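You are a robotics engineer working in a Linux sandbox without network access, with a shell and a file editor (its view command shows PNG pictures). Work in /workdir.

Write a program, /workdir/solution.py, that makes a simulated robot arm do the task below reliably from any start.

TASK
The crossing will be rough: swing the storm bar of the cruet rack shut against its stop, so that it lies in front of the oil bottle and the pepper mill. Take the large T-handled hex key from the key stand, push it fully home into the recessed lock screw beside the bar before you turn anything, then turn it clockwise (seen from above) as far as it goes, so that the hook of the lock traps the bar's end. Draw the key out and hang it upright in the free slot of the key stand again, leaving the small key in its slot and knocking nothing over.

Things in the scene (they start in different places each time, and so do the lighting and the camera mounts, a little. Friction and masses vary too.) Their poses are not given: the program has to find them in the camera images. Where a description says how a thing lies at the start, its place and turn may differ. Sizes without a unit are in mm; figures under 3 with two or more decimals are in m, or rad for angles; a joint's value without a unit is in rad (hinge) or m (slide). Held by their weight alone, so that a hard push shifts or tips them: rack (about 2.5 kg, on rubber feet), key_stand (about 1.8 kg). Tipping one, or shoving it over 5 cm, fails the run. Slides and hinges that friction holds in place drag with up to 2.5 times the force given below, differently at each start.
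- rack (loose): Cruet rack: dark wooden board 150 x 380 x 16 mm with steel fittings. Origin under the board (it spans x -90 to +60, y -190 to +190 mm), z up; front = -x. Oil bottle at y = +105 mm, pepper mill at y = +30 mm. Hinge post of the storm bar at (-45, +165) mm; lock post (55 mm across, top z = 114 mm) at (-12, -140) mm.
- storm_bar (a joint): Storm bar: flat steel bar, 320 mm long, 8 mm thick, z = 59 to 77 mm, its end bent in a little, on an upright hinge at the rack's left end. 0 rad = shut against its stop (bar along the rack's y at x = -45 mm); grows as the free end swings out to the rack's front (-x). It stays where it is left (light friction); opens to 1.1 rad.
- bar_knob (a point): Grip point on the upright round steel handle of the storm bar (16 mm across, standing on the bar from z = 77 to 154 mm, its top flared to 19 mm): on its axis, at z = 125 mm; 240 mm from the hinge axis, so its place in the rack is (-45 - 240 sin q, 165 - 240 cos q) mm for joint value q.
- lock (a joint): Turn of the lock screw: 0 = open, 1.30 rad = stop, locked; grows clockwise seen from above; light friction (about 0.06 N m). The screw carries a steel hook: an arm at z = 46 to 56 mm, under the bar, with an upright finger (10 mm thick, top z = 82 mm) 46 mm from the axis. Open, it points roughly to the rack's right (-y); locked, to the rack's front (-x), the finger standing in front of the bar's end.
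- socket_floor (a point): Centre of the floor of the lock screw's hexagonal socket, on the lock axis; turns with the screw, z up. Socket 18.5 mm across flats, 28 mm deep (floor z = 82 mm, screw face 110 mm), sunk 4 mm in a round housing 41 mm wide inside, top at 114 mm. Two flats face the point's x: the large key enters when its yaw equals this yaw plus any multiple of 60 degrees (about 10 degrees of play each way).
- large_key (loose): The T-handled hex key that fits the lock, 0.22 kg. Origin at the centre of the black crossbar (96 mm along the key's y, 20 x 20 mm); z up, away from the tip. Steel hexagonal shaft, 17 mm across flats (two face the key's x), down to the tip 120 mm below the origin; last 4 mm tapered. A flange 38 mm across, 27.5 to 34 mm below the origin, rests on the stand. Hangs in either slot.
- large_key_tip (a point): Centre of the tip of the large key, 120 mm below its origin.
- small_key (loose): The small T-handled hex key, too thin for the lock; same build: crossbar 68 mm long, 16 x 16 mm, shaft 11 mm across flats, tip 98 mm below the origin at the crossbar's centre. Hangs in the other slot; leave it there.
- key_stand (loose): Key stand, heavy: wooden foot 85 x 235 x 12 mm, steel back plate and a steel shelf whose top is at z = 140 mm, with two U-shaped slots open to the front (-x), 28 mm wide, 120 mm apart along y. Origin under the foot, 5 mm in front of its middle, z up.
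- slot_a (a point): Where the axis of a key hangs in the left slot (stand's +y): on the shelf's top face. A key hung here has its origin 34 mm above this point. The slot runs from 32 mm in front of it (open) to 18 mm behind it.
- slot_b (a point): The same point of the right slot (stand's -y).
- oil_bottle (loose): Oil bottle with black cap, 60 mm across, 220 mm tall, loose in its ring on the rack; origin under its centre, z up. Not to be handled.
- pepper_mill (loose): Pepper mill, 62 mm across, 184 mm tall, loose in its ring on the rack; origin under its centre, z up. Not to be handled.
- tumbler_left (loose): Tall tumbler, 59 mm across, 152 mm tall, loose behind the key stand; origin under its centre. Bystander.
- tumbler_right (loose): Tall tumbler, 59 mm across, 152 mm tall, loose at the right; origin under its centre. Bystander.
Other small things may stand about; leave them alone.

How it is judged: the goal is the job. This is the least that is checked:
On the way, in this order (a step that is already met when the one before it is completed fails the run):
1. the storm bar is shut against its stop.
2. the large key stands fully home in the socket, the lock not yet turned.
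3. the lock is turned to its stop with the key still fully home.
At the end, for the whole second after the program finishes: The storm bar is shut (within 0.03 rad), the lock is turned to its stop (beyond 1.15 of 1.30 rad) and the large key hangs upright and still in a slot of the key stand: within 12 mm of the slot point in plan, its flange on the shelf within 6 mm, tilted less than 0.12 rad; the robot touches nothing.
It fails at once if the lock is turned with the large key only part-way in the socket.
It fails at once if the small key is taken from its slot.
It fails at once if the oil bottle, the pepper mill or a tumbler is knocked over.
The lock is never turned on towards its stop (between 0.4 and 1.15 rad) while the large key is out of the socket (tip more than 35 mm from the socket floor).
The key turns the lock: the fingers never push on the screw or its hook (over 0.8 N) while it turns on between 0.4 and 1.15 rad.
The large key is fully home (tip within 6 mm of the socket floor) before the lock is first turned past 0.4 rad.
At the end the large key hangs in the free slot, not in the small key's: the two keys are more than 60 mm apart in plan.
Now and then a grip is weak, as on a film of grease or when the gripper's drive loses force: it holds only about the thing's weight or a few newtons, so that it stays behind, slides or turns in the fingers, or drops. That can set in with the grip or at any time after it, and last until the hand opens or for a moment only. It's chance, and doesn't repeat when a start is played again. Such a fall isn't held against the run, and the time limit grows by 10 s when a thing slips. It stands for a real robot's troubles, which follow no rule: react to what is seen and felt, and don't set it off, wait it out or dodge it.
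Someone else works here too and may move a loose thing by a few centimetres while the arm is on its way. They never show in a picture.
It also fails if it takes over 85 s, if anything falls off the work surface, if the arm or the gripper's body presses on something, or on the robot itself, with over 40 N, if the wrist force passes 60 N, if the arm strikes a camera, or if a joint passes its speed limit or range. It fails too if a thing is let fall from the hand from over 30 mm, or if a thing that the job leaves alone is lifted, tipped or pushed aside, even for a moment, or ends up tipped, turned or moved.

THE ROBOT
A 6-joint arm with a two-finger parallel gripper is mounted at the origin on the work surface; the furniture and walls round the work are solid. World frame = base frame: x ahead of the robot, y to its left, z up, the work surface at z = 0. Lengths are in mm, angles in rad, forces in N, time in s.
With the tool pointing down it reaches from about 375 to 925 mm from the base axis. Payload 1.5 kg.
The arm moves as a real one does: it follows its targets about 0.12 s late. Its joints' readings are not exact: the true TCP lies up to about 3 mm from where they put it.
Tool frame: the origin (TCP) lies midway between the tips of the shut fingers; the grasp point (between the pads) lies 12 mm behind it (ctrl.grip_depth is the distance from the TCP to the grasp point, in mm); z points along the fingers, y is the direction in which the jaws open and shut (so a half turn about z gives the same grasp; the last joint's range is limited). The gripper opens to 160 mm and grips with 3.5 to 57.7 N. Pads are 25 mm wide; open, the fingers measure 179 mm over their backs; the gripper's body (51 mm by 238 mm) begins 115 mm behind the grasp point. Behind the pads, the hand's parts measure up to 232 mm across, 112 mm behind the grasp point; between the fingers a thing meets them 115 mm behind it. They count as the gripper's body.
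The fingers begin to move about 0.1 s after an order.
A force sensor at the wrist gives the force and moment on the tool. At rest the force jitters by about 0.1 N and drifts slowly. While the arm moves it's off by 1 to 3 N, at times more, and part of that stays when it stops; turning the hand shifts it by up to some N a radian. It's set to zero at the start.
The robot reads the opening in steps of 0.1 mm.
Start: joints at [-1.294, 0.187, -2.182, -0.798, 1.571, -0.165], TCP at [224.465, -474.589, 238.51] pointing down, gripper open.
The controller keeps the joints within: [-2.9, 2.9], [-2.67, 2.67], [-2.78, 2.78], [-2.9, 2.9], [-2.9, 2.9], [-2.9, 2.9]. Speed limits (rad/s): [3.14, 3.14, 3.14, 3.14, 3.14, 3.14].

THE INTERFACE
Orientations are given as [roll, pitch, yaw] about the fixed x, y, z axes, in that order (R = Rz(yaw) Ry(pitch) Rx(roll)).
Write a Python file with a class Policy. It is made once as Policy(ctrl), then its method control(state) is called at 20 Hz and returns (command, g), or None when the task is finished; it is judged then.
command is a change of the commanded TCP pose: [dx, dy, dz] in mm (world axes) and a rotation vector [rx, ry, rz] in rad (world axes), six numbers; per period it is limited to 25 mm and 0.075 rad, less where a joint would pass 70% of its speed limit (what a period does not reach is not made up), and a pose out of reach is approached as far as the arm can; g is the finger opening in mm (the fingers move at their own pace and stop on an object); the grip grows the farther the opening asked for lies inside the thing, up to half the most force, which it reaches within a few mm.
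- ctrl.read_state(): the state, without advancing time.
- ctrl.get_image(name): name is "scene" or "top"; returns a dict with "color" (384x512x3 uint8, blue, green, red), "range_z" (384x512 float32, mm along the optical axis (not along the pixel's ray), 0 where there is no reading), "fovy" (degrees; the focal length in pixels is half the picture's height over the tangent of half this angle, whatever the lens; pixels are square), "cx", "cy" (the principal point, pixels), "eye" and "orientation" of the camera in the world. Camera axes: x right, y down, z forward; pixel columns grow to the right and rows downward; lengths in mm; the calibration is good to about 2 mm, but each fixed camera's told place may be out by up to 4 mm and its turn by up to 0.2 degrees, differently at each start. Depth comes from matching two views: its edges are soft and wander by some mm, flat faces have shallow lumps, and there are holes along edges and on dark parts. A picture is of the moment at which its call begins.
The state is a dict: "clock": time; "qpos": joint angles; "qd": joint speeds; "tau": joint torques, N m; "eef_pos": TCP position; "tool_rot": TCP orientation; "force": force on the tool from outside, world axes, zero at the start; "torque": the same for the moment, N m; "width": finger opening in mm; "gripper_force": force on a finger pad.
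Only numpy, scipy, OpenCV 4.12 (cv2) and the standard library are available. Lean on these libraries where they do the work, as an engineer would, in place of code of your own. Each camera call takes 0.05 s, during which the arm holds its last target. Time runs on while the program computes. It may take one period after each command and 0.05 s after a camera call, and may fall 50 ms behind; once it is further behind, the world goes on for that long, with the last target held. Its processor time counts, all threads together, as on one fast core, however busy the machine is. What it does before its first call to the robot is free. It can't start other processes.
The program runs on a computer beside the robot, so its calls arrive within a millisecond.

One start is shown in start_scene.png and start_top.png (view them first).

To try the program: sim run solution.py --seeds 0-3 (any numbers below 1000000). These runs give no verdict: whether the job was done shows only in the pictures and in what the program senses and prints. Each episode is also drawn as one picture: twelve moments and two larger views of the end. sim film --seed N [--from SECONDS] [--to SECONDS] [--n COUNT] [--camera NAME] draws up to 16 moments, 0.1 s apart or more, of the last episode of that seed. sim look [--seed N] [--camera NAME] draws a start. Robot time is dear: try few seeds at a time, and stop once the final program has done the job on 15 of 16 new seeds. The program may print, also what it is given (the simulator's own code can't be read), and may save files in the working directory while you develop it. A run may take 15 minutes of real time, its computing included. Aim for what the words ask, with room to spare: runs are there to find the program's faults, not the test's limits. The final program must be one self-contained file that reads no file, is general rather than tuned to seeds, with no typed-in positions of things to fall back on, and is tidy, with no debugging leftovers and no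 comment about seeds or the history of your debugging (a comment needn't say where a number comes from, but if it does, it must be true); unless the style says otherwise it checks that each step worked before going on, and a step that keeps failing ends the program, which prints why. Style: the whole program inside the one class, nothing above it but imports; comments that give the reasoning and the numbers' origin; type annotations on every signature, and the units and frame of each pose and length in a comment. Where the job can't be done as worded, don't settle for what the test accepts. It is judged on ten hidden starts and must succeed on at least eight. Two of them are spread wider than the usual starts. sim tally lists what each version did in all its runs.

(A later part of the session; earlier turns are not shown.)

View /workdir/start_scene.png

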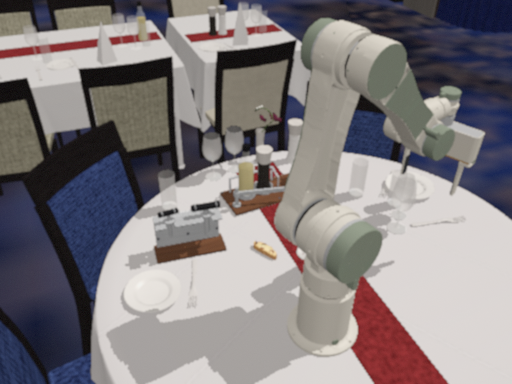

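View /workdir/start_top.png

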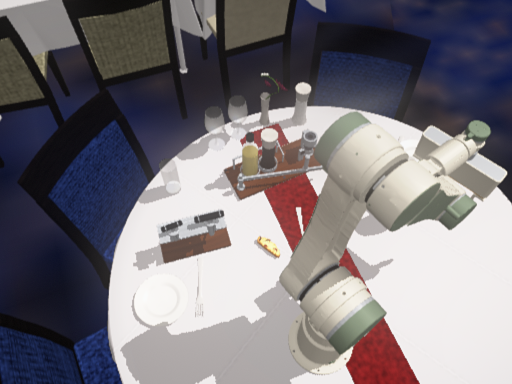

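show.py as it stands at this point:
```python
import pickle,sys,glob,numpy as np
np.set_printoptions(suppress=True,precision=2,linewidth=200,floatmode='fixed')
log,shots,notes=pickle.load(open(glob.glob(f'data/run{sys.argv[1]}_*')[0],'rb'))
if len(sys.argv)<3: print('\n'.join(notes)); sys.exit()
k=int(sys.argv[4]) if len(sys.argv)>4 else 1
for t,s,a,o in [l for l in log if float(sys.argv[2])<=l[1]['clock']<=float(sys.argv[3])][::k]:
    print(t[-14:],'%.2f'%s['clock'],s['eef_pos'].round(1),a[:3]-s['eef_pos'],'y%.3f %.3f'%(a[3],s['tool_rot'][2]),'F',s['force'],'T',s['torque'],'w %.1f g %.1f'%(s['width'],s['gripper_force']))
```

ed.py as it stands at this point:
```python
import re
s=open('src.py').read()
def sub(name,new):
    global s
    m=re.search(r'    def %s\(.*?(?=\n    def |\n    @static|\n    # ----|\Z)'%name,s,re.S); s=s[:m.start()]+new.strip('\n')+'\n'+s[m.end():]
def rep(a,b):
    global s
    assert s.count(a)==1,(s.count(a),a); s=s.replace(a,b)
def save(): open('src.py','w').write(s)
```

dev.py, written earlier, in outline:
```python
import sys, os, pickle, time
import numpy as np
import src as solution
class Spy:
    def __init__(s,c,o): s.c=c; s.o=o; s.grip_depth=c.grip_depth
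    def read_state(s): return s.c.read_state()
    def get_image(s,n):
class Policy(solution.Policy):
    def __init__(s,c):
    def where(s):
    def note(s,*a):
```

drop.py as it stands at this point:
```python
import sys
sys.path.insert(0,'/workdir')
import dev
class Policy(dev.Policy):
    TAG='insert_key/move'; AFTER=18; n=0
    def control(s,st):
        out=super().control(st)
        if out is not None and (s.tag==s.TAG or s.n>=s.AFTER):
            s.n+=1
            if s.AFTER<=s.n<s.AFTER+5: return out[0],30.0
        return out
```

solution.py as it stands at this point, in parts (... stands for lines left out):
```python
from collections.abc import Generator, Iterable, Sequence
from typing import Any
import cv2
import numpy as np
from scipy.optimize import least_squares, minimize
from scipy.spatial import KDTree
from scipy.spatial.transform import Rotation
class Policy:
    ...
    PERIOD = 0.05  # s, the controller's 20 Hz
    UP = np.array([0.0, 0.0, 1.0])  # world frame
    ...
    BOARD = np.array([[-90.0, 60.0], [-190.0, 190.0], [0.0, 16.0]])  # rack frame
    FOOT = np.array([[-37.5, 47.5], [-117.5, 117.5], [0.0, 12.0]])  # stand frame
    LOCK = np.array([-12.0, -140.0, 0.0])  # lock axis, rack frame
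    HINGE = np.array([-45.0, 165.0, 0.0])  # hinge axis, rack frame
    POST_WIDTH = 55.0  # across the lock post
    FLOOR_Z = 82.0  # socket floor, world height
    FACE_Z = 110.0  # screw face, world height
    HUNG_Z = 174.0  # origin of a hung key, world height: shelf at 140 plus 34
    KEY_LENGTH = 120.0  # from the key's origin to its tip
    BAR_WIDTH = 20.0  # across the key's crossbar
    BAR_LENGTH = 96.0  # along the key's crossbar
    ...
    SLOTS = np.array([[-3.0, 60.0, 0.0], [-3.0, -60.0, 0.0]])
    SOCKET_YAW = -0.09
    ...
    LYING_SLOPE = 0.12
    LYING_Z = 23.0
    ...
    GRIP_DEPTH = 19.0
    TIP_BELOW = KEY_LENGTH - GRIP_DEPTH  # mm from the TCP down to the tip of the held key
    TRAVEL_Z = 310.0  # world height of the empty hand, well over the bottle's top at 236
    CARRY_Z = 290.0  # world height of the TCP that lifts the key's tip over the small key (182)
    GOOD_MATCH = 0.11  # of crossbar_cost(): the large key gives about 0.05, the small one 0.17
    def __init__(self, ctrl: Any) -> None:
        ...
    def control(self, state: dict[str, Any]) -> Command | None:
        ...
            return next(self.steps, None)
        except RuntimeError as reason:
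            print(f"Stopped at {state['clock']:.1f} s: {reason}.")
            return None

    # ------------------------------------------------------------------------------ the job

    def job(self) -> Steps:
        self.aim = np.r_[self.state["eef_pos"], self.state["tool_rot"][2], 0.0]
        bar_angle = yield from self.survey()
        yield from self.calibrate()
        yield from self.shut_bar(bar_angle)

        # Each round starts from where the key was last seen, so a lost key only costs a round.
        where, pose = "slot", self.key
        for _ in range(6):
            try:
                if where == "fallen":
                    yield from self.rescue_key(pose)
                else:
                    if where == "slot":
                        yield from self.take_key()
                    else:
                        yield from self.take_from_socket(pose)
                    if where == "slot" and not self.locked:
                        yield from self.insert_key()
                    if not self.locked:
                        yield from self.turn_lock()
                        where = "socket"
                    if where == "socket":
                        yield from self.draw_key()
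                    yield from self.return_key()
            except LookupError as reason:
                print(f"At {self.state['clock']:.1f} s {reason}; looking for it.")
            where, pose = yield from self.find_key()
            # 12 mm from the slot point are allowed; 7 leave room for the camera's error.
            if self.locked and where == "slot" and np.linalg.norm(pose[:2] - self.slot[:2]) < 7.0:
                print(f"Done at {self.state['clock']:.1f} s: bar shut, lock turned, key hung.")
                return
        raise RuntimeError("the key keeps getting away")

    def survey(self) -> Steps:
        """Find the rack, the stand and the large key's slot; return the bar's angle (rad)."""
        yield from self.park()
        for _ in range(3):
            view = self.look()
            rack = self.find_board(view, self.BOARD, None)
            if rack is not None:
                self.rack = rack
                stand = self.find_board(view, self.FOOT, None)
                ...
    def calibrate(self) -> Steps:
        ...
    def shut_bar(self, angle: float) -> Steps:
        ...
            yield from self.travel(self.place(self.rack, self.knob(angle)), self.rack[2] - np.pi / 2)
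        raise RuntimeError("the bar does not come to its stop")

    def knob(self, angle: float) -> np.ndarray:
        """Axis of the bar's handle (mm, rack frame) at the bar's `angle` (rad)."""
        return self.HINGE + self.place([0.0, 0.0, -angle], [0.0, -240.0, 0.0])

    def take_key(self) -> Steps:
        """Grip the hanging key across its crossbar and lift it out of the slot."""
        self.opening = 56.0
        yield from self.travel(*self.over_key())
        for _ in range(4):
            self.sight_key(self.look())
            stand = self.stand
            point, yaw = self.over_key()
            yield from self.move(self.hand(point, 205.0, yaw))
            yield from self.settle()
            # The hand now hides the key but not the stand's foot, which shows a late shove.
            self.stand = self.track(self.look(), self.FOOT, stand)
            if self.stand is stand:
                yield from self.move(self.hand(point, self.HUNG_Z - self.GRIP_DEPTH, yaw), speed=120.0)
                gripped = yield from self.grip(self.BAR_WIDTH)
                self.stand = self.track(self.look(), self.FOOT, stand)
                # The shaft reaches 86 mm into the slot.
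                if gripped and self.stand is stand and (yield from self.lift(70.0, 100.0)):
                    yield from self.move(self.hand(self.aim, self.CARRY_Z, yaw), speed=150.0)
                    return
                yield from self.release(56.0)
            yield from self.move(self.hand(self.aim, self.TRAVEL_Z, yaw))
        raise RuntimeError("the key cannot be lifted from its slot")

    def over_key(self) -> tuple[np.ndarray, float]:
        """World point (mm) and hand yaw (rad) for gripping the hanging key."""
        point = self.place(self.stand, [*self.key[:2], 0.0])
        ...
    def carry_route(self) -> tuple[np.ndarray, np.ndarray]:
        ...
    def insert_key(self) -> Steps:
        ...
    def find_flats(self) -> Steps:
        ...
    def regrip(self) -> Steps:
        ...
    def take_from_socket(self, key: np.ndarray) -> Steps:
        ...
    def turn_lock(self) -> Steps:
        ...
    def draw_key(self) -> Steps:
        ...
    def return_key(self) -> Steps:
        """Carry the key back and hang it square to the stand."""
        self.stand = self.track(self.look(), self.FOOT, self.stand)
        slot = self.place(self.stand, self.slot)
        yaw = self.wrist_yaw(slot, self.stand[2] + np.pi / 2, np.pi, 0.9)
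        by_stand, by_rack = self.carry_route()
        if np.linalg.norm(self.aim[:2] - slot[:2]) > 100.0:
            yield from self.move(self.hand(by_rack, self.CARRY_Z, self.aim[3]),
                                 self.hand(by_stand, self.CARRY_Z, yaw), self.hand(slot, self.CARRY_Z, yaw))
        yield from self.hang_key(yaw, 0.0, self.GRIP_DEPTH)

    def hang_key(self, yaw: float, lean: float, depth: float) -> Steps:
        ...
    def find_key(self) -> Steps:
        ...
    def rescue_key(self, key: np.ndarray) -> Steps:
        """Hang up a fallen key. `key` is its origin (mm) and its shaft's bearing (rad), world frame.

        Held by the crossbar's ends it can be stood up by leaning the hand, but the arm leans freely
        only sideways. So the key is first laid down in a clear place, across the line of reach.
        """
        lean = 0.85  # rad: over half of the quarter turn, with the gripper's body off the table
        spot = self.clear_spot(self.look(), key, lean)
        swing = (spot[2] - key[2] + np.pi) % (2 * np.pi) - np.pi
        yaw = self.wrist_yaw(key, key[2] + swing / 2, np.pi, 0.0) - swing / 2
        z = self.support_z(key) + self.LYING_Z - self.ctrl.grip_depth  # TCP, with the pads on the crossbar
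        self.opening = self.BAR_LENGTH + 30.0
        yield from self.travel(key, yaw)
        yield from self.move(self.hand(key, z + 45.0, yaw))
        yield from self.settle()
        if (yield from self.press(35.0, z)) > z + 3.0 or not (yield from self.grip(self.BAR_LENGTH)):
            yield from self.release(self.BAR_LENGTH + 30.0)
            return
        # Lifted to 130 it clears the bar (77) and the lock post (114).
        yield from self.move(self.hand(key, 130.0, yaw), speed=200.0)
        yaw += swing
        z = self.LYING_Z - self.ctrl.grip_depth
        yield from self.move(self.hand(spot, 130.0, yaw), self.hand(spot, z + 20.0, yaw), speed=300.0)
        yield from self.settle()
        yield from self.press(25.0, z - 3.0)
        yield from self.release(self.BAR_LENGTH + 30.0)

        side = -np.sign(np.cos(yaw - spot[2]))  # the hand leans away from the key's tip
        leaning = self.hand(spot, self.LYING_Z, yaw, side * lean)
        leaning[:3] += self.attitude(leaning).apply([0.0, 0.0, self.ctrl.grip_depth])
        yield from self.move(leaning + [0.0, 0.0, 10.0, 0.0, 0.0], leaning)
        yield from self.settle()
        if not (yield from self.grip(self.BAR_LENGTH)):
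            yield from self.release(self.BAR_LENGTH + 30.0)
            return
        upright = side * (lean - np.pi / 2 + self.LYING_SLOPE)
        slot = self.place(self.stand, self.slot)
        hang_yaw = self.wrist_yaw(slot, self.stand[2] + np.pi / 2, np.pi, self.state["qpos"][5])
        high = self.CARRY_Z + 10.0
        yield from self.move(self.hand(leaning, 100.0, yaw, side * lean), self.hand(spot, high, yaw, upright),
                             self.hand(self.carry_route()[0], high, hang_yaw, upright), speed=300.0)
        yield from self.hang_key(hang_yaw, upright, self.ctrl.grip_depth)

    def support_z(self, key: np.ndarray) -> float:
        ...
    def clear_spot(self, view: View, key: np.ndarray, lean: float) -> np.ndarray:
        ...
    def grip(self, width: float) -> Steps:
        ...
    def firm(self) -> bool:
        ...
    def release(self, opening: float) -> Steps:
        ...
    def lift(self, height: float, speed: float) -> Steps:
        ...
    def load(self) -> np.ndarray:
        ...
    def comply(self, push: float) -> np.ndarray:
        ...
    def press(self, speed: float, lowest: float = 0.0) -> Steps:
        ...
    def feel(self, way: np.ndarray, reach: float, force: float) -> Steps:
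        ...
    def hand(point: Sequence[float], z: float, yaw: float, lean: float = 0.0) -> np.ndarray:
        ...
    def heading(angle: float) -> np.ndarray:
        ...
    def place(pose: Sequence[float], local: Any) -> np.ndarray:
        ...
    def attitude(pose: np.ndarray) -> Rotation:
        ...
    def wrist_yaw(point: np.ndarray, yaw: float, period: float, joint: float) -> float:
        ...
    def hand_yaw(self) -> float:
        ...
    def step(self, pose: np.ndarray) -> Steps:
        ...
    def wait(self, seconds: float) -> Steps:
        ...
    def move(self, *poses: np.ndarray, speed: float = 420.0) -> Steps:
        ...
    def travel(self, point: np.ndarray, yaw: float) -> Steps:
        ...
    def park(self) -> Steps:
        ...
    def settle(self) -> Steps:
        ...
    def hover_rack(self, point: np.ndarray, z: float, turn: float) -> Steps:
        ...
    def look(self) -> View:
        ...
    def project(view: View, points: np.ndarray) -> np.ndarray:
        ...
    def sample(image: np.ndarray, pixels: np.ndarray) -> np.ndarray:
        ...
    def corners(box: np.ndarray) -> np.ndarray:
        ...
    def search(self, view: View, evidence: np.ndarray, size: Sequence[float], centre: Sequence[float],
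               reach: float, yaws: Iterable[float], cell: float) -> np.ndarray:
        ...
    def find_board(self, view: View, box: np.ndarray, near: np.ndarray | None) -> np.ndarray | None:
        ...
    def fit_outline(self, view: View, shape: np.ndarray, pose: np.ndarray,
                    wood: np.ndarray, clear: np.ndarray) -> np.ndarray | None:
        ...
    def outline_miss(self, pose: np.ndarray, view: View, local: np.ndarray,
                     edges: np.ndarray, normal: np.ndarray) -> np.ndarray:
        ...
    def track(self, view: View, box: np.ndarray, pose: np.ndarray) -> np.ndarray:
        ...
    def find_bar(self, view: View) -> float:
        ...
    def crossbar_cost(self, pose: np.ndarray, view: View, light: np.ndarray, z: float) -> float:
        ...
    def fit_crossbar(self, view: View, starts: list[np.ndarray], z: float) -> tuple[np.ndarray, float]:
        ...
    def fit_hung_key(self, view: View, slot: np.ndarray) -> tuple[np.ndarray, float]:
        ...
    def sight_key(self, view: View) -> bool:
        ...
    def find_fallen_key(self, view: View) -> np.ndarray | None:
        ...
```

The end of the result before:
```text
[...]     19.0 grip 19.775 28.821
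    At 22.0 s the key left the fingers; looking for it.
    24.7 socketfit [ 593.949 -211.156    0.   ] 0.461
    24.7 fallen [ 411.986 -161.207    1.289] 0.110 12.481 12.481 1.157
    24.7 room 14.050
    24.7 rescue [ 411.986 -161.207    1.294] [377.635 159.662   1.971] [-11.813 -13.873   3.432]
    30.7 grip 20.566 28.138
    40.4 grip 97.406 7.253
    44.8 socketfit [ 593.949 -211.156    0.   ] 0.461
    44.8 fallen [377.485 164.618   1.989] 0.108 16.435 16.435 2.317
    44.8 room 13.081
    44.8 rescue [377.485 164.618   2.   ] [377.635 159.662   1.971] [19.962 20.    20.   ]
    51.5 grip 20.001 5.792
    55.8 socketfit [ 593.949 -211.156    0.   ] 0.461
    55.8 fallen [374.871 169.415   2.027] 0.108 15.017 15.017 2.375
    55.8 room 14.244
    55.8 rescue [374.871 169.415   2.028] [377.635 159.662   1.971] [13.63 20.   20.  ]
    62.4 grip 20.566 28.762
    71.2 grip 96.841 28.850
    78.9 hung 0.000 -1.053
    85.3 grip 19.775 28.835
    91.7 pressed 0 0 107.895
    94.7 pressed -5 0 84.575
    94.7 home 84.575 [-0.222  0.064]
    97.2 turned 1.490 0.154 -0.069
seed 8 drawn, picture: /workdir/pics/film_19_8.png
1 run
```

```bash
cd /workdir; python3 show.py 15 29.2 31.3 2; python3 show.py 15 41.7 42.8 2; python3 show.py 15 18.6 20 1;  python3 show.py 15 | grep key; python3 - <<'E'
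import pickle,glob
log,_,_=pickle.load(open(glob.glob('data/run15_*')[0],'rb'))
print([(round(s['clock'],2),round(s['gripper_force'],1),round(s['width'],1)) for t,s,_,_ in log if 23.3<s['clock']<42.5 and abs(s['gripper_force']-28.8)>.25])
E
```

```text
sert_key/press 29.22 [ 680.40 -203.00  218.60] [ 0.53 -0.26 -2.58] y-0.661 -0.661 F [-0.20  0.18 -2.29] T [ 0.01  0.01 -0.01] w 19.9 g 28.9
sert_key/press 29.32 [ 680.40 -203.00  216.10] [ 0.53 -0.25 -2.59] y-0.661 -0.661 F [-0.50  0.60 -2.24] T [ 0.03  0.01 -0.00] w 19.9 g 28.8
sert_key/press 29.42 [ 680.40 -203.00  213.60] [ 0.52 -0.25 -2.60] y-0.661 -0.661 F [-0.85  0.20 -2.00] T [ 0.01  0.04 -0.01] w 19.9 g 28.8
sert_key/press 29.52 [ 680.40 -203.00  211.10] [ 0.52 -0.25 -2.60] y-0.661 -0.661 F [-0.45  0.24 -1.70] T [ 0.00  0.01 -0.03] w 19.9 g 28.8
sert_key/press 29.62 [ 680.30 -203.00  208.60] [ 0.56 -0.23 -2.59] y-0.661 -0.661 F [-0.39  0.06 -2.37] T [0.01 0.08 0.01] w 19.9 g 28.8
sert_key/press 29.72 [ 680.30 -203.00  206.00] [ 0.60 -0.25 -2.53] y-0.661 -0.661 F [-0.69 -0.01 -2.27] T [0.02 0.09 0.00] w 19.9 g 28.9
sert_key/press 29.82 [ 680.30 -203.00  203.50] [ 0.60 -0.23 -2.54] y-0.661 -0.661 F [-0.74 -0.15 -2.08] T [ 0.03  0.12 -0.03] w 19.9 g 28.9
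sert_key/press 29.92 [ 680.30 -203.00  201.00] [ 0.59 -0.22 -2.54] y-0.661 -0.661 F [-1.16  0.65 -1.85] T [ 0.04  0.17 -0.02] w 19.9 g 28.9
sert_key/press 30.02 [ 680.30 -203.00  198.50] [ 0.59 -0.22 -2.54] y-0.661 -0.661 F [-0.66  0.41 -1.94] T [ 0.05  0.17 -0.01] w 19.9 g 28.9
sert_key/press 30.12 [ 680.30 -203.00  196.00] [ 0.61 -0.23 -2.53] y-0.661 -0.661 F [-0.94  0.52 -2.11] T [ 0.05  0.18 -0.02] w 19.9 g 28.9
sert_key/press 30.22 [ 680.30 -203.00  193.50] [ 0.59 -0.23 -2.53] y-0.661 -0.661 F [-1.26  0.36 -2.01] T [0.05 0.21 0.00] w 19.9 g 28.9
sert_key/press 30.32 [ 680.30 -203.00  191.00] [ 0.58 -0.24 -2.53] y-0.661 -0.661 F [-1.26  0.13 -1.99] T [ 0.06  0.23 -0.01] w 19.9 g 28.9
sert_key/press 30.42 [ 680.30 -203.00  188.50] [ 0.52 -0.24 -2.53] y-0.661 -0.661 F [-1.53  0.45 -1.85] T [ 0.07  0.27 -0.02] w 19.9 g 28.9
sert_key/press 30.52 [ 680.20 -203.00  186.00] [ 0.47 -0.24 -2.53] y-0.661 -0.661 F [-1.44  0.30 -1.80] T [ 0.07  0.28 -0.01] w 19.9 g 28.9
sert_key/press 30.62 [ 681.30 -203.40  185.60] [-1.48  0.51 -2.00] y-0.661 -0.661 F [-5.87  2.15  8.48] T [0.63 1.69 0.00] w 19.9 g 28.9
sert_key/press 30.72 [ 681.80 -203.70  185.50] [-3.17  1.26 -1.31] y-0.661 -0.661 F [-6.09  2.22 11.12] T [0.73 1.86 0.00] w 19.9 g 28.8
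turn_lock 30.82 [ 681.30 -203.50  185.50] [-3.53  1.28 -0.52] y-0.701 -0.661 F [-4.17  1.38  9.91] T [ 0.44  1.27 -0.01] w 19.9 g 28.8
turn_lock 30.92 [ 680.30 -203.10  185.60] [-2.67  0.90 -0.11] y-0.781 -0.675 F [-0.74 -0.37  4.86] T [-0.06  0.15  0.03] w 19.9 g 28.8
turn_lock 31.02 [ 679.50 -202.70  185.70] [-1.77  0.58 -0.06] y-0.861 -0.736 F [ 0.69 -0.68  1.48] T [-0.26 -0.36  0.00] w 19.9 g 28.8
turn_lock 31.12 [ 679.40 -202.70  185.80] [-1.31  0.51 -0.16] y-0.941 -0.812 F [ 1.41 -1.30 -0.24] T [-0.40 -0.59  0.08] w 19.9 g 28.8
turn_lock 31.22 [ 679.40 -202.70  185.80] [-0.95  0.42 -0.24] y-1.021 -0.890 F [ 1.26 -0.97  0.20] T [-0.44 -0.56  0.15] w 19.9 g 28.9
hang_key/press 41.72 [530.90 376.80 175.20] [ 0.07 -0.12 -5.01] y-1.397 -1.397 F [ 0.38  0.30 -2.16] T [ 0.02  0.00 -0.00] w 19.9 g 28.8
hang_key/press 41.82 [530.90 376.80 172.00] [ 0.08 -0.12 -5.01] y-1.397 -1.397 F [ 0.49  0.47 -2.27] T [0.02 0.01 0.00] w 19.9 g 28.8
hang_key/press 41.92 [530.90 376.80 168.80] [ 0.08 -0.12 -5.00] y-1.397 -1.397 F [-0.22  0.23 -2.48] T [ 0.02  0.02 -0.00] w 19.9 g 28.8
hang_key/press 42.02 [530.90 376.80 165.60] [ 0.07 -0.12 -5.01] y-1.397 -1.397 F [-0.28 -0.09 -2.29] T [ 0.02 -0.00 -0.03] w 19.9 g 28.8
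hang_key/press 42.12 [530.90 376.80 162.40] [ 0.07 -0.12 -5.00] y-1.397 -1.397 F [-0.26 -0.01 -1.99] T [ 0.03  0.01 -0.01] w 19.9 g 28.8
hang_key/press 42.22 [530.90 376.80 159.20] [ 0.07 -0.12 -5.01] y-1.397 -1.397 F [-0.23 -0.10 -2.30] T [0.02 0.01 0.02] w 19.9 g 28.8
hang_key/press 42.32 [532.40 377.50 157.80] [-1.74 -0.89 -3.59] y-1.397 -1.397 F [-0.45 -0.20  3.91] T [-0.16  0.18 -0.02] w 19.9 g 28.8
hang_key/press 42.42 [533.40 377.90 157.60] [-3.17 -1.46 -2.89] y-1.397 -1.397 F [-2.79 -0.95 10.41] T [-0.51  0.71 -0.04] w 19.9 g 28.8
ng_key/release 42.52 [533.40 377.90 157.60] [-3.30 -1.55  0.00] y-1.397 -1.397 F [-1.96 -0.73 10.17] T [-0.46  0.51 -0.03] w 19.9 g 28.8
y/release/wait 42.62 [533.00 377.70 157.80] [-2.97 -1.34 -0.19] y-1.397 -1.396 F [1.99 0.80 3.58] T [ 0.09 -0.43  0.02] w 19.9 g 28.8
y/release/wait 42.72 [530.30 376.70 156.90] [-0.18 -0.33  0.70] y-1.397 -1.396 F [ 0.11  0.21 -0.57] T [0.01 0.04 0.02] w 32.4 g 0.0
take_key/move 18.62 [529.50 376.70 158.80] [ 2.03  0.64 -3.75] y-1.423 -1.423 F [ 0.15  0.12 -0.74] T [0.02 0.02 0.00] w 56.0 g 0.0
_key/grip/wait 18.67 [529.20 376.50 154.60] [2.38 0.82 0.41] y-1.423 -1.423 F [ 0.09 -0.36 -1.03] T [-0.01  0.03  0.03] w 56.0 g 0.0
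_key/grip/wait 18.72 [529.20 376.50 152.40] [2.41 0.82 2.65] y-1.423 -1.423 F [ 0.37 -0.22 -1.07] T [0.00 0.01 0.01] w 56.0 g 0.0
_key/grip/wait 18.77 [529.60 376.80 152.00] [1.99 0.59 2.98] y-1.423 -1.423 F [-0.06 -0.22 -0.87] T [0.01 0.01 0.01] w 56.0 g 0.0
_key/grip/wait 18.82 [530.40 377.20 152.90] [1.20 0.15 2.07] y-1.423 -1.423 F [ 0.16 -0.00  0.58] T [ 0.03 -0.01  0.01] w 56.0 g 0.0
_key/grip/wait 18.87 [530.90 377.50 153.60] [ 0.70 -0.17  1.44] y-1.423 -1.423 F [0.05 0.18 0.43] T [ 0.04 -0.03 -0.00] w 56.0 g 0.0
_key/grip/wait 18.92 [530.60 377.30 153.30] [0.99 0.04 1.67] y-1.423 -1.423 F [-0.34 -0.40 -0.08] T [0.00 0.02 0.01] w 56.0 g 0.0
_key/grip/wait 18.97 [530.60 377.40 153.40] [ 0.96 -0.00  1.60] y-1.423 -1.423 F [-0.15  0.00 -0.11] T [0.01 0.00 0.00] w 56.0 g 0.0
_key/grip/wait 19.02 [530.80 377.50 153.80] [ 0.75 -0.13  1.25] y-1.423 -1.423 F [ 0.07 -0.04  0.21] T [ 0.02 -0.02  0.00] w 51.6 g 0.0
_key/grip/wait 19.07 [530.80 377.50 153.80] [ 0.77 -0.10  1.19] y-1.423 -1.423 F [0.09 0.06 0.17] T [ 0.02 -0.00  0.01] w 43.5 g 0.0
_key/grip/wait 19.12 [530.70 377.40 153.70] [ 0.85 -0.06  1.27] y-1.423 -1.423 F [ 0.30 -0.02  0.04] T [ 0.00 -0.01 -0.01] w 34.0 g 0.0
_key/grip/wait 19.17 [530.80 377.40 153.80] [ 0.73 -0.09  1.17] y-1.423 -1.423 F [ 0.01 -0.22  0.74] T [ 0.02 -0.04 -0.01] w 24.1 g 0.2
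_key/grip/wait 19.22 [530.90 377.50 154.00] [ 0.65 -0.12  1.02] y-1.423 -1.423 F [0.41 0.08 0.28] T [ 0.05 -0.03 -0.02] w 19.9 g 28.7
_key/grip/wait 19.27 [530.90 377.50 154.00] [ 0.64 -0.15  1.02] y-1.423 -1.423 F [0.37 0.13 0.17] T [-0.03 -0.01 -0.01] w 19.9 g 28.7
_key/grip/wait 19.32 [530.90 377.50 154.00] [ 0.66 -0.13  1.03] y-1.423 -1.423 F [0.56 0.21 0.33] T [ 0.05 -0.08 -0.00] w 19.9 g 28.7
_key/grip/wait 19.37 [530.90 377.50 154.00] [ 0.66 -0.13  1.04] y-1.423 -1.423 F [0.41 0.11 0.69] T [ 0.04 -0.05 -0.01] w 19.9 g 28.7
ke_key/release 19.42 [530.80 377.50 153.90] [ 0.77 -0.13  0.00] y-1.423 -1.423 F [-0.09 -0.14  0.75] T [ 0.01  0.06 -0.01] w 19.9 g 9.7
y/release/wait 19.57 [530.80 377.50 153.90] [ 0.76 -0.12  0.03] y-1.423 -1.423 F [0.27 0.03 0.60] T [ 0.02 -0.03 -0.01] w 20.0 g 5.8
y/release/wait 19.62 [530.80 377.50 153.90] [ 0.76 -0.12  0.03] y-1.423 -1.423 F [ 0.46 -0.08  0.23] T [ 0.02 -0.03  0.01] w 20.0 g 5.8
y/release/wait 19.67 [530.90 377.50 153.80] [ 0.69 -0.15  0.09] y-1.423 -1.423 F [ 0.17 -0.20  0.50] T [-0.01  0.01 -0.00] w 24.4 g 0.0
y/release/wait 19.72 [531.00 377.60 153.60] [ 0.62 -0.20  0.27] y-1.423 -1.423 F [ 0.26 -0.04  0.62] T [0.02 0.01 0.01] w 32.5 g 0.0
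y/release/wait 19.77 [530.90 377.50 153.40] [ 0.66 -0.15  0.49] y-1.423 -1.423 F [ 0.04 -0.44  0.32] T [0.01 0.01 0.01] w 41.9 g 0.0
y/release/wait 19.82 [530.80 377.50 153.20] [ 0.75 -0.12  0.70] y-1.423 -1.423 F [ 0.11 -0.08  0.32] T [ 0.01 -0.00 -0.00] w 50.6 g 0.0
y/release/wait 19.87 [530.70 377.40 153.00] [ 0.83 -0.09  0.87] y-1.423 -1.423 F [0.42 0.13 0.31] T [ 0.03  0.01 -0.00] w 54.1 g 0.0
take_key/move 19.92 [530.70 377.40 152.90] [ 0.85 -0.07  3.98] y-1.423 -1.423 F [ 0.13 -0.03  0.41] T [ 0.03  0.01 -0.00] w 55.4 g 0.0
take_key/move 19.97 [530.70 377.40 152.80] [ 0.87 -0.05 10.07] y-1.423 -1.423 F [0.21 0.10 0.46] T [ 0.02  0.00 -0.01] w 55.8 g 0.0
1.2 key [-2.585 60.482 -0.032] 0.038
16.7 key [-2.312 60.584 -0.027] 0.033
20.6 key [-5.061 60.401 -0.033] 0.039
43.7 key [-2.725 61.609  0.003] 0.036
[(24.62, 17.3, 19.9)]
```

```bash
cd /workdir; python3 - <<'E'
from ed import *
sub('job','''
    def job(self) -> Steps:
        self.aim = np.r_[self.state["eef_pos"], self.state["tool_rot"][2], 0.0]
        bar_angle = yield from self.survey()
        yield from self.calibrate()
        yield from self.shut_bar(bar_angle)

        # Each round starts from where the key was last seen, so a lost key only costs a round.
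        where, pose = "slot", self.key  # as from find_key()
        for _ in range(5):
            try:
                yield from self.rescue_key(pose) if where == "fallen" else self.use_key(where, pose)
            except LookupError as reason:
                print(f"At {self.state['clock']:.1f} s {reason}; looking for it.")
            where, pose = yield from self.find_key()
            # 12 mm from the slot point are allowed; 7 leave room for the camera's error.
            if self.locked and where == "slot" and np.linalg.norm(pose[:2] - self.slot[:2]) < 7.0:
                print(f"Done at {self.state['clock']:.1f} s: bar shut, lock turned, key hung.")
                return
        raise RuntimeError("the key keeps getting away")

    def use_key(self, where: str, pose: np.ndarray) -> Steps:
        """Do what is left of the key's work; `where` and `pose` are as from find_key()."""
        if where == "socket":
            yield from self.take_from_socket(pose)
        else:
            yield from self.take_key()
            if self.locked:  # it only has to be hung better
                yield from self.hang_key(self.aim[3], 0.0, self.GRIP_DEPTH)
                return
            yield from self.insert_key()
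        if not self.locked:
            yield from self.turn_lock()
        # The socket is 28 mm deep, and the key rises 6 mm more while the arm is stopping.
        if not (yield from self.pick_up(self.BAR_WIDTH, 24.0, 40.0, self.CARRY_Z)):
            raise RuntimeError("the key cannot be drawn from the socket")
        yield from self.return_key()
''')
sub('take_key','''
    def take_key(self) -> Steps:
        """Grip the hanging key across its crossbar and lift it out of the slot."""
        self.opening = 56.0
        yield from self.travel(*self.over_key())
        for _ in range(3):
            self.sight_key(self.look())
            stand = self.stand
            point, yaw = self.over_key()
            yield from self.move(self.hand(point, 205.0, yaw))  # just over the crossbar's top at 184
            yield from self.settle()
            # The hand now hides the key but not the stand's foot, which shows a late shove.
            self.stand = self.track(self.look(), self.FOOT, stand)
            if self.stand is stand:
                yield from self.move(self.hand(point, self.HUNG_Z - self.GRIP_DEPTH, yaw), speed=120.0)
                self.stand = self.track(self.look(), self.FOOT, stand)
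            # The shaft reaches 86 mm into the slot, and rises 15 mm more while the arm is stopping.
            if self.stand is stand and (yield from self.pick_up(self.BAR_WIDTH, 70.0, 100.0, self.CARRY_Z)):
                return
            yield from self.move(self.hand(self.aim, self.TRAVEL_Z, yaw))
        raise RuntimeError("the key cannot be lifted from its slot")
''')
import re,ed
m=re.search(r'    def draw_key\(.*?(?=    def )',ed.s,re.S); ed.s=ed.s[:m.start()]+ed.s[m.end():]
rep('''        if np.linalg.norm(self.aim[:2] - slot[:2]) > 100.0:
            yield from self.move(self.hand(by_rack, self.CARRY_Z, self.aim[3]),
                                 self.hand(by_stand, self.CARRY_Z, yaw), self.hand(slot, self.CARRY_Z, yaw))
''','''        yield from self.move(self.hand(by_rack, self.CARRY_Z, self.aim[3]),
                             self.hand(by_stand, self.CARRY_Z, yaw), self.hand(slot, self.CARRY_Z, yaw))
''')
sub('lift','''
    def pick_up(self, width: float, watched: float, speed: float, top: float) -> Steps:
        """Grip a part `width` mm wide, unless it is held already, and lift(); return whether it rose.

        A failed try ends with the key seated where it was and the fingers open round it.
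        """
        pose = self.aim
        for _ in range(4):
            if (self.held or (yield from self.grip(width))) and (yield from self.lift(watched, speed, top)):
                return True
            print(f"At {self.state['clock']:.1f} s the grip does not hold; gripping again.")
            yield from self.release(width + 26.0)
            yield from self.move(pose, speed=80.0)
        return False

    def lift(self, watched: float, speed: float, top: float) -> Steps:
        """Raise the hand to the world height `top` (mm), or seat the key again and return False.

        Over the first `watched` mm the key can still go back: there the hand keeps to `speed` mm/s,
        gives way to side forces and turns back if the grip weakens.
        """
        start = self.aim[2]
        pace = 0.0  # mm a period; it changes gently, as a weak grip bears little more than the weight
        while self.aim[2] < top:
            near = self.aim[2] < start + watched
            if near and not self.firm():
                yield from self.press(35.0, start - 2.0)
                return False
            pace = min(pace + 0.8, (speed if near else 200.0) * self.PERIOD, np.sqrt(2.0 * (top - self.aim[2])) + 0.3)
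            yield from self.step(self.aim + np.r_[self.comply(0.0)[:2] * near, pace, 0.0, 0.0])
        return True
''')
rep('''        if not (yield from self.grip(self.BAR_LENGTH)):
            return
''','''        if not (yield from self.pick_up(self.BAR_LENGTH, 20.0, 60.0, 100.0)):
            return
''')
rep('''        yield from self.move(self.hand(leaning, 100.0, *leaning[3:]), self.hand(spot, high, yaw, upright),
                             self.hand(self.carry_route()[0], high, hang_yaw, upright), speed=300.0)
''','''        yield from self.move(self.hand(spot, 230.0, *leaning[3:]), self.hand(spot, high, yaw, upright),
                             self.hand(self.carry_route()[0], high, hang_yaw, upright),
                             self.hand(slot, high, hang_yaw, upright), speed=300.0)
''')
rep('''        if (yield from self.press(40.0, pick[2])) > pick[2] + 3.0 or not (yield from self.grip(width)):
            return False
''','''        blocked = (yield from self.press(40.0, pick[2])) > pick[2] + 3.0
        if blocked or not (yield from self.pick_up(width, 20.0, 60.0, pick[2] + 40.0)):
            return False
''')
rep('''        if self.state["width"] > self.opening + 5.0 or self.held:  # the fingers are closed, or on something
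            yield from self.release(max(self.state["width"] + 26.0, 56.0))
''','''        if self.held:  # it was lost, and the fingers have closed
            yield from self.release(self.held + 26.0)
''')
save()
E
cat > t1.py <<'E'
import sys
sys.path.insert(0,'/workdir')
import dev
class Policy(dev.Policy):
    "wrong socket yaw; key lost at the start of the draw"
    SOCKET_YAW=0.40; done=False
    def lift(s,*a):
        if s.locked and not s.done:
            s.done=True; s.opening=50.; yield from s.wait(.4); yield from s.move(s.aim+[0,0,60,0,0]); s.opening=5.; yield from s.wait(1)
        return (yield from super().lift(*a))
E
cat > t2.py <<'E'
import sys
sys.path.insert(0,'/workdir')
import dev
class Policy(dev.Policy):
    "key slid 13 mm; grip fails in the turn"
    done=False; n=0
    def grip(s,w):
        if not s.done: s.done=True; yield from s.move(s.aim+[0,0,13,0,0])
        return (yield from super().grip(w))
    def control(s,st):
        out=super().control(st)
        if out is not None and s.tag.endswith('turn_lock'):
            s.n+=1
            if 15<=s.n<30 and not getattr(s,'rg',0): return out[0],24.0
        if s.n and 'regrip' in s.tag: s.rg=1
        return out
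E
sed -i "s#TAG='insert_key/move'#TAG='use_key/insert_key/move'#" drop.py
sim run t1.py --seeds 9; sim run t2.py --seeds 10; sim run drop.py --seeds 11
```

```text
seed 9: ran (51.92 s, 0.32 s of it while the program computed)
  peaks (forces smoothed over 0.04 s; joint_speed as a share of its limit): {'wrist_N': 15.71, 'joint_speed': 0.43}
  printed:
    1.2 survey [627.652 -26.566   0.116] [457.544 341.012   0.169] [0.178 0.043]
    10.3 shift [-6.32   2.072  0.   ]
    14.7 bar 0.557 True 0.148
    19.5 grip 19.775 28.826
    25.6 pressed 0 0 104.389
    28.0 home 80.859 [-0.473  0.009]
    30.1 turned 1.363 0.107 -0.082
    At 31.6 s the key left the fingers; looking for it.
    34.9 socketfit [ 621.906 -164.399    2.94 ] 0.039
    40.5 grip 19.775 28.850
    49.3 hung 0.000 -1.477
    Done at 50.4 s: bar shut, lock turned, key hung.
    data/run17_2491.pkl
seed 9 drawn, picture: /workdir/pics/film_20_9.png
1 run
seed 10: ran (47.08 s, 0.23 s of it while the program computed)
  peaks (forces smoothed over 0.04 s; joint_speed as a share of its limit): {'wrist_N': 16.16, 'joint_speed': 0.41}
  printed:
    1.2 survey [617.599 -96.623  -0.145] [517.719 253.08    0.259] [0.026 0.147]
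    10.2 shift [ 0.467 -0.406  0.   ]
    13.9 bar 0.355 True 0.622
    19.1 grip 19.888 28.786
    At 21.0 s the grip does not hold; gripping again.
    22.5 grip 19.888 28.723
    28.8 pressed 0 0 103.645
    30.7 home 80.304 [ 1.109 -1.819]
    At 31.5 s the grip is weak in the turn; gripping again.
    32.8 grip 21.470 26.553
    35.3 turned 1.626 0.124 -0.146
    44.4 hung 0.000 -1.686
    Done at 45.6 s: bar shut, lock turned, key hung.
    data/run18_2511.pkl
seed 10 drawn, picture: /workdir/pics/film_21_10.png
1 run
seed 11: ran (57.28 s, 0.42 s of it while the program computed)
  peaks (forces smoothed over 0.04 s; joint_speed as a share of its limit): {'wrist_N': 17.1, 'joint_speed': 0.7}
  printed:
    1.2 survey [613.745 -84.551  -0.189] [546.99  352.677   0.175] [0.063 0.208]
    10.7 shift [5.036 2.962 0.   ]
    14.7 bar 0.432 True -0.533
    19.9 grip 19.888 28.773
    At 22.6 s the key left the fingers; looking for it.
    25.6 socketfit [ 599.949 -256.969    0.394] 0.452
    25.6 fallen [388.339 -21.493   0.904] 0.094 15.844 15.844 4.464
    25.6 room 88.233
    25.6 rescue [388.339 -21.493   1.097] [398.249  97.458   1.811] [20.  17.7 20. ]
    31.8 grip 97.180 28.850
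    40.3 grip 97.180 28.850
    47.1 hung 0.000 87.233
    49.2 hung 8.000 87.246
    51.3 hung -8.000 87.224
    53.4 hung 16.000 88.212
    55.6 hung -16.000 88.120
    Stopped at 55.9 s: the key does not go into its slot.
    data/run19_2533.pkl
seed 11 drawn, picture: /workdir/pics/film_22_11.png
1 run
```

```bash
cd /workdir; python3 show.py 18 28.2 30.3 2; python3 - <<'E'
import pickle,glob,cv2,numpy as np,src
log,shots,_=pickle.load(open(glob.glob('data/run19_*')[0],'rb'))
print([(s[0][-20:],round(s[1],1)) for s in shots])
qd=np.array([l[1]['qd'] for l in log]); i=np.unravel_index(abs(qd).argmax(),qd.shape); print(i,log[i[0]][0],log[i[0]][1]['clock'],log[i[0]][1]['qpos'])
class C:
    def get_image(s,n): return s.im
c=C(); p=src.Policy(c); p.shift=np.array([5.036,2.962,0]); c.im=[s for s in shots if 'park' in s[0]][-1][3]; v=p.look()
k=[388.339,-21.493,1.097]
im=cv2.resize(v['colour'].astype('uint8'),None,fx=8,fy=8,interpolation=cv2.INTER_CUBIC)
z=cv2.resize(cv2.applyColorMap(np.clip((np.nan_to_num(v['points'][...,2])+20)*4,0,255).astype('uint8'),cv2.COLORMAP_TURBO),None,fx=8,fy=8,interpolation=0)
for q in [[0,0,23],[120,0,9],[0,48,23],[0,-48,23]]:
  for x in (im,z): cv2.circle(x,tuple(((p.project(v,p.place(k,q))+.5)*8).astype(int)),3,(0,255,0),-1)
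f=lambda x:cv2.resize(x[130:255,100:225],(640,640),interpolation=cv2.INTER_CUBIC)
H=[s for s in shots if 'hang' in s[0]]
cv2.imwrite('o.png',np.vstack([np.hstack([im[180*8:260*8,230*8:310*8],z[180*8:260*8,230*8:310*8],f(H[0][3]['color'])]),np.hstack([f(H[-1][3]['color']),f(shots[-2][3]['color']),f(shots[-1][3]['color'])])]))
E
```

View /workdir/o.png

```text
sert_key/press 28.23 [ 585.60 -233.60  212.60] [ 0.31 -0.21 -2.88] y-0.759 -0.759 F [-0.13 -0.50 -1.56] T [0.03 0.01 0.01] w 19.9 g 28.7
sert_key/press 28.32 [ 585.60 -233.60  210.10] [ 0.30 -0.22 -2.88] y-0.759 -0.759 F [-0.08 -0.52 -1.76] T [ 0.01  0.02 -0.00] w 19.9 g 28.7
sert_key/press 28.43 [ 585.60 -233.90  207.70] [ 0.39  0.08 -2.97] y-0.759 -0.759 F [-0.49 -0.45 -1.47] T [-0.16  0.15  0.02] w 19.9 g 28.7
sert_key/press 28.52 [ 585.30 -234.40  205.30] [ 0.49  0.54 -2.00] y-0.759 -0.759 F [-2.35 -0.73  1.07] T [-0.27  0.71  0.00] w 19.9 g 28.6
sert_key/press 28.62 [ 586.60 -234.90  204.80] [-1.33  1.05 -1.30] y-0.759 -0.759 F [-3.43  0.25  8.23] T [0.11 1.17 0.01] w 19.8 g 28.7
sert_key/press 28.73 [ 586.80 -235.00  204.70] [-2.17  1.21 -0.84] y-0.759 -0.759 F [-3.82  0.15  8.74] T [0.16 1.20 0.01] w 19.8 g 28.7
key/find_flats 28.82 [ 586.50 -234.80  204.60] [-2.51  1.08 -0.37] y-0.729 -0.759 F [-3.33 -0.20  8.91] T [0.07 1.04 0.00] w 19.8 g 28.7
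key/find_flats 28.93 [ 585.90 -234.50  204.80] [-2.23  0.68 -0.29] y-0.669 -0.747 F [-2.19 -0.87  6.39] T [-0.19  0.61 -0.01] w 19.8 g 28.7
key/find_flats 29.02 [ 585.20 -234.30  204.60] [-1.49  0.33 -0.86] y-0.639 -0.701 F [ 0.40 -1.67 -0.83] T [-0.43  0.21  0.00] w 19.8 g 28.7
key/find_flats 29.12 [ 583.70 -233.60  202.90] [ 0.05 -0.56 -0.64] y-0.639 -0.656 F [ 0.75 -2.20 -3.02] T [-0.65 -0.25  0.01] w 19.8 g 28.7
key/find_flats 29.23 [ 584.00 -233.90  202.60] [-0.18 -0.62 -1.90] y-0.639 -0.642 F [ 0.05 -2.01 -1.49] T [-0.58 -0.10  0.02] w 19.8 g 28.7
key/find_flats 29.32 [ 583.90 -234.00  200.80] [ 0.04 -0.69 -1.58] y-0.639 -0.639 F [ 0.26 -1.96 -1.80] T [-0.56 -0.21  0.02] w 19.8 g 28.8
key/find_flats 29.43 [ 583.70 -234.20  199.10] [ 0.32 -0.70 -1.32] y-0.639 -0.639 F [ 0.85 -1.68 -1.38] T [-0.50 -0.19 -0.01] w 19.8 g 28.8
key/find_flats 29.52 [ 583.70 -234.40  197.40] [ 0.44 -0.62 -0.44] y-0.699 -0.639 F [ 0.37 -1.54 -1.67] T [-0.45 -0.17  0.00] w 19.8 g 28.8
sert_key/press 29.62 [ 583.60 -234.40  195.90] [ 0.59 -0.72 -0.88] y-0.699 -0.660 F [ 0.63 -1.66 -2.05] T [-0.36 -0.14  0.02] w 19.8 g 28.8
sert_key/press 29.73 [ 583.90 -234.40  194.90] [ 0.38 -0.80 -1.86] y-0.699 -0.689 F [ 0.18 -1.12 -1.80] T [-0.23 -0.07  0.01] w 19.8 g 28.8
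sert_key/press 29.82 [ 583.90 -234.50  192.90] [ 0.34 -0.76 -1.89] y-0.699 -0.696 F [-0.08 -0.79 -1.58] T [-0.18 -0.08  0.01] w 19.8 g 28.8
sert_key/press 29.93 [ 583.80 -234.50  190.70] [ 0.39 -0.71 -1.75] y-0.699 -0.698 F [ 0.02 -0.88 -1.71] T [-0.18 -0.06  0.00] w 19.8 g 28.8
sert_key/press 30.02 [ 583.90 -234.60  188.80] [ 0.37 -0.64 -1.81] y-0.699 -0.698 F [-0.11 -0.78 -1.28] T [-0.12 -0.04  0.02] w 19.8 g 28.8
sert_key/press 30.12 [ 583.90 -234.70  186.80] [ 0.38 -0.58 -1.84] y-0.699 -0.698 F [ 0.04 -0.52 -1.75] T [-0.04 -0.02  0.00] w 19.8 g 28.8
sert_key/press 30.23 [ 583.90 -234.70  184.90] [ 0.38 -0.53 -1.89] y-0.699 -0.698 F [ 0.33 -0.49 -2.11] T [-0.02 -0.01  0.01] w 19.8 g 28.8
[('vey/park/travel/move', 1.2), ('rate/hover_rack/move', 4.5), ('calibrate/move', 10.7), ('_bar/hover_rack/move', 11.9), ('take_key/travel/move', 17.0), ('_key/take_key/settle', 18.3), ('se_key/take_key/move', 19.0), ('find_key/move', 23.2), ('key/park/travel/move', 25.6), ('key/park/travel/move', 25.6), ('ue_key/hang_key/move', 44.9), ('ue_key/hang_key/move', 44.9), ('ue_key/hang_key/move', 47.5), ('ue_key/hang_key/move', 47.5), ('ue_key/hang_key/move', 49.7), ('ue_key/hang_key/move', 49.7), ('ue_key/hang_key/move', 51.8), ('ue_key/hang_key/move', 51.8), ('ue_key/hang_key/move', 53.9), ('ue_key/hang_key/move', 53.9), ('final', 55.9), ('final', 55.9)]
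(np.int64(548), np.int64(3)) rescue_key/relay_key/move 28.825 [-0.27882572  0.15558106 -2.65159679 -1.23997512  1.57108893  1.76451196]
```

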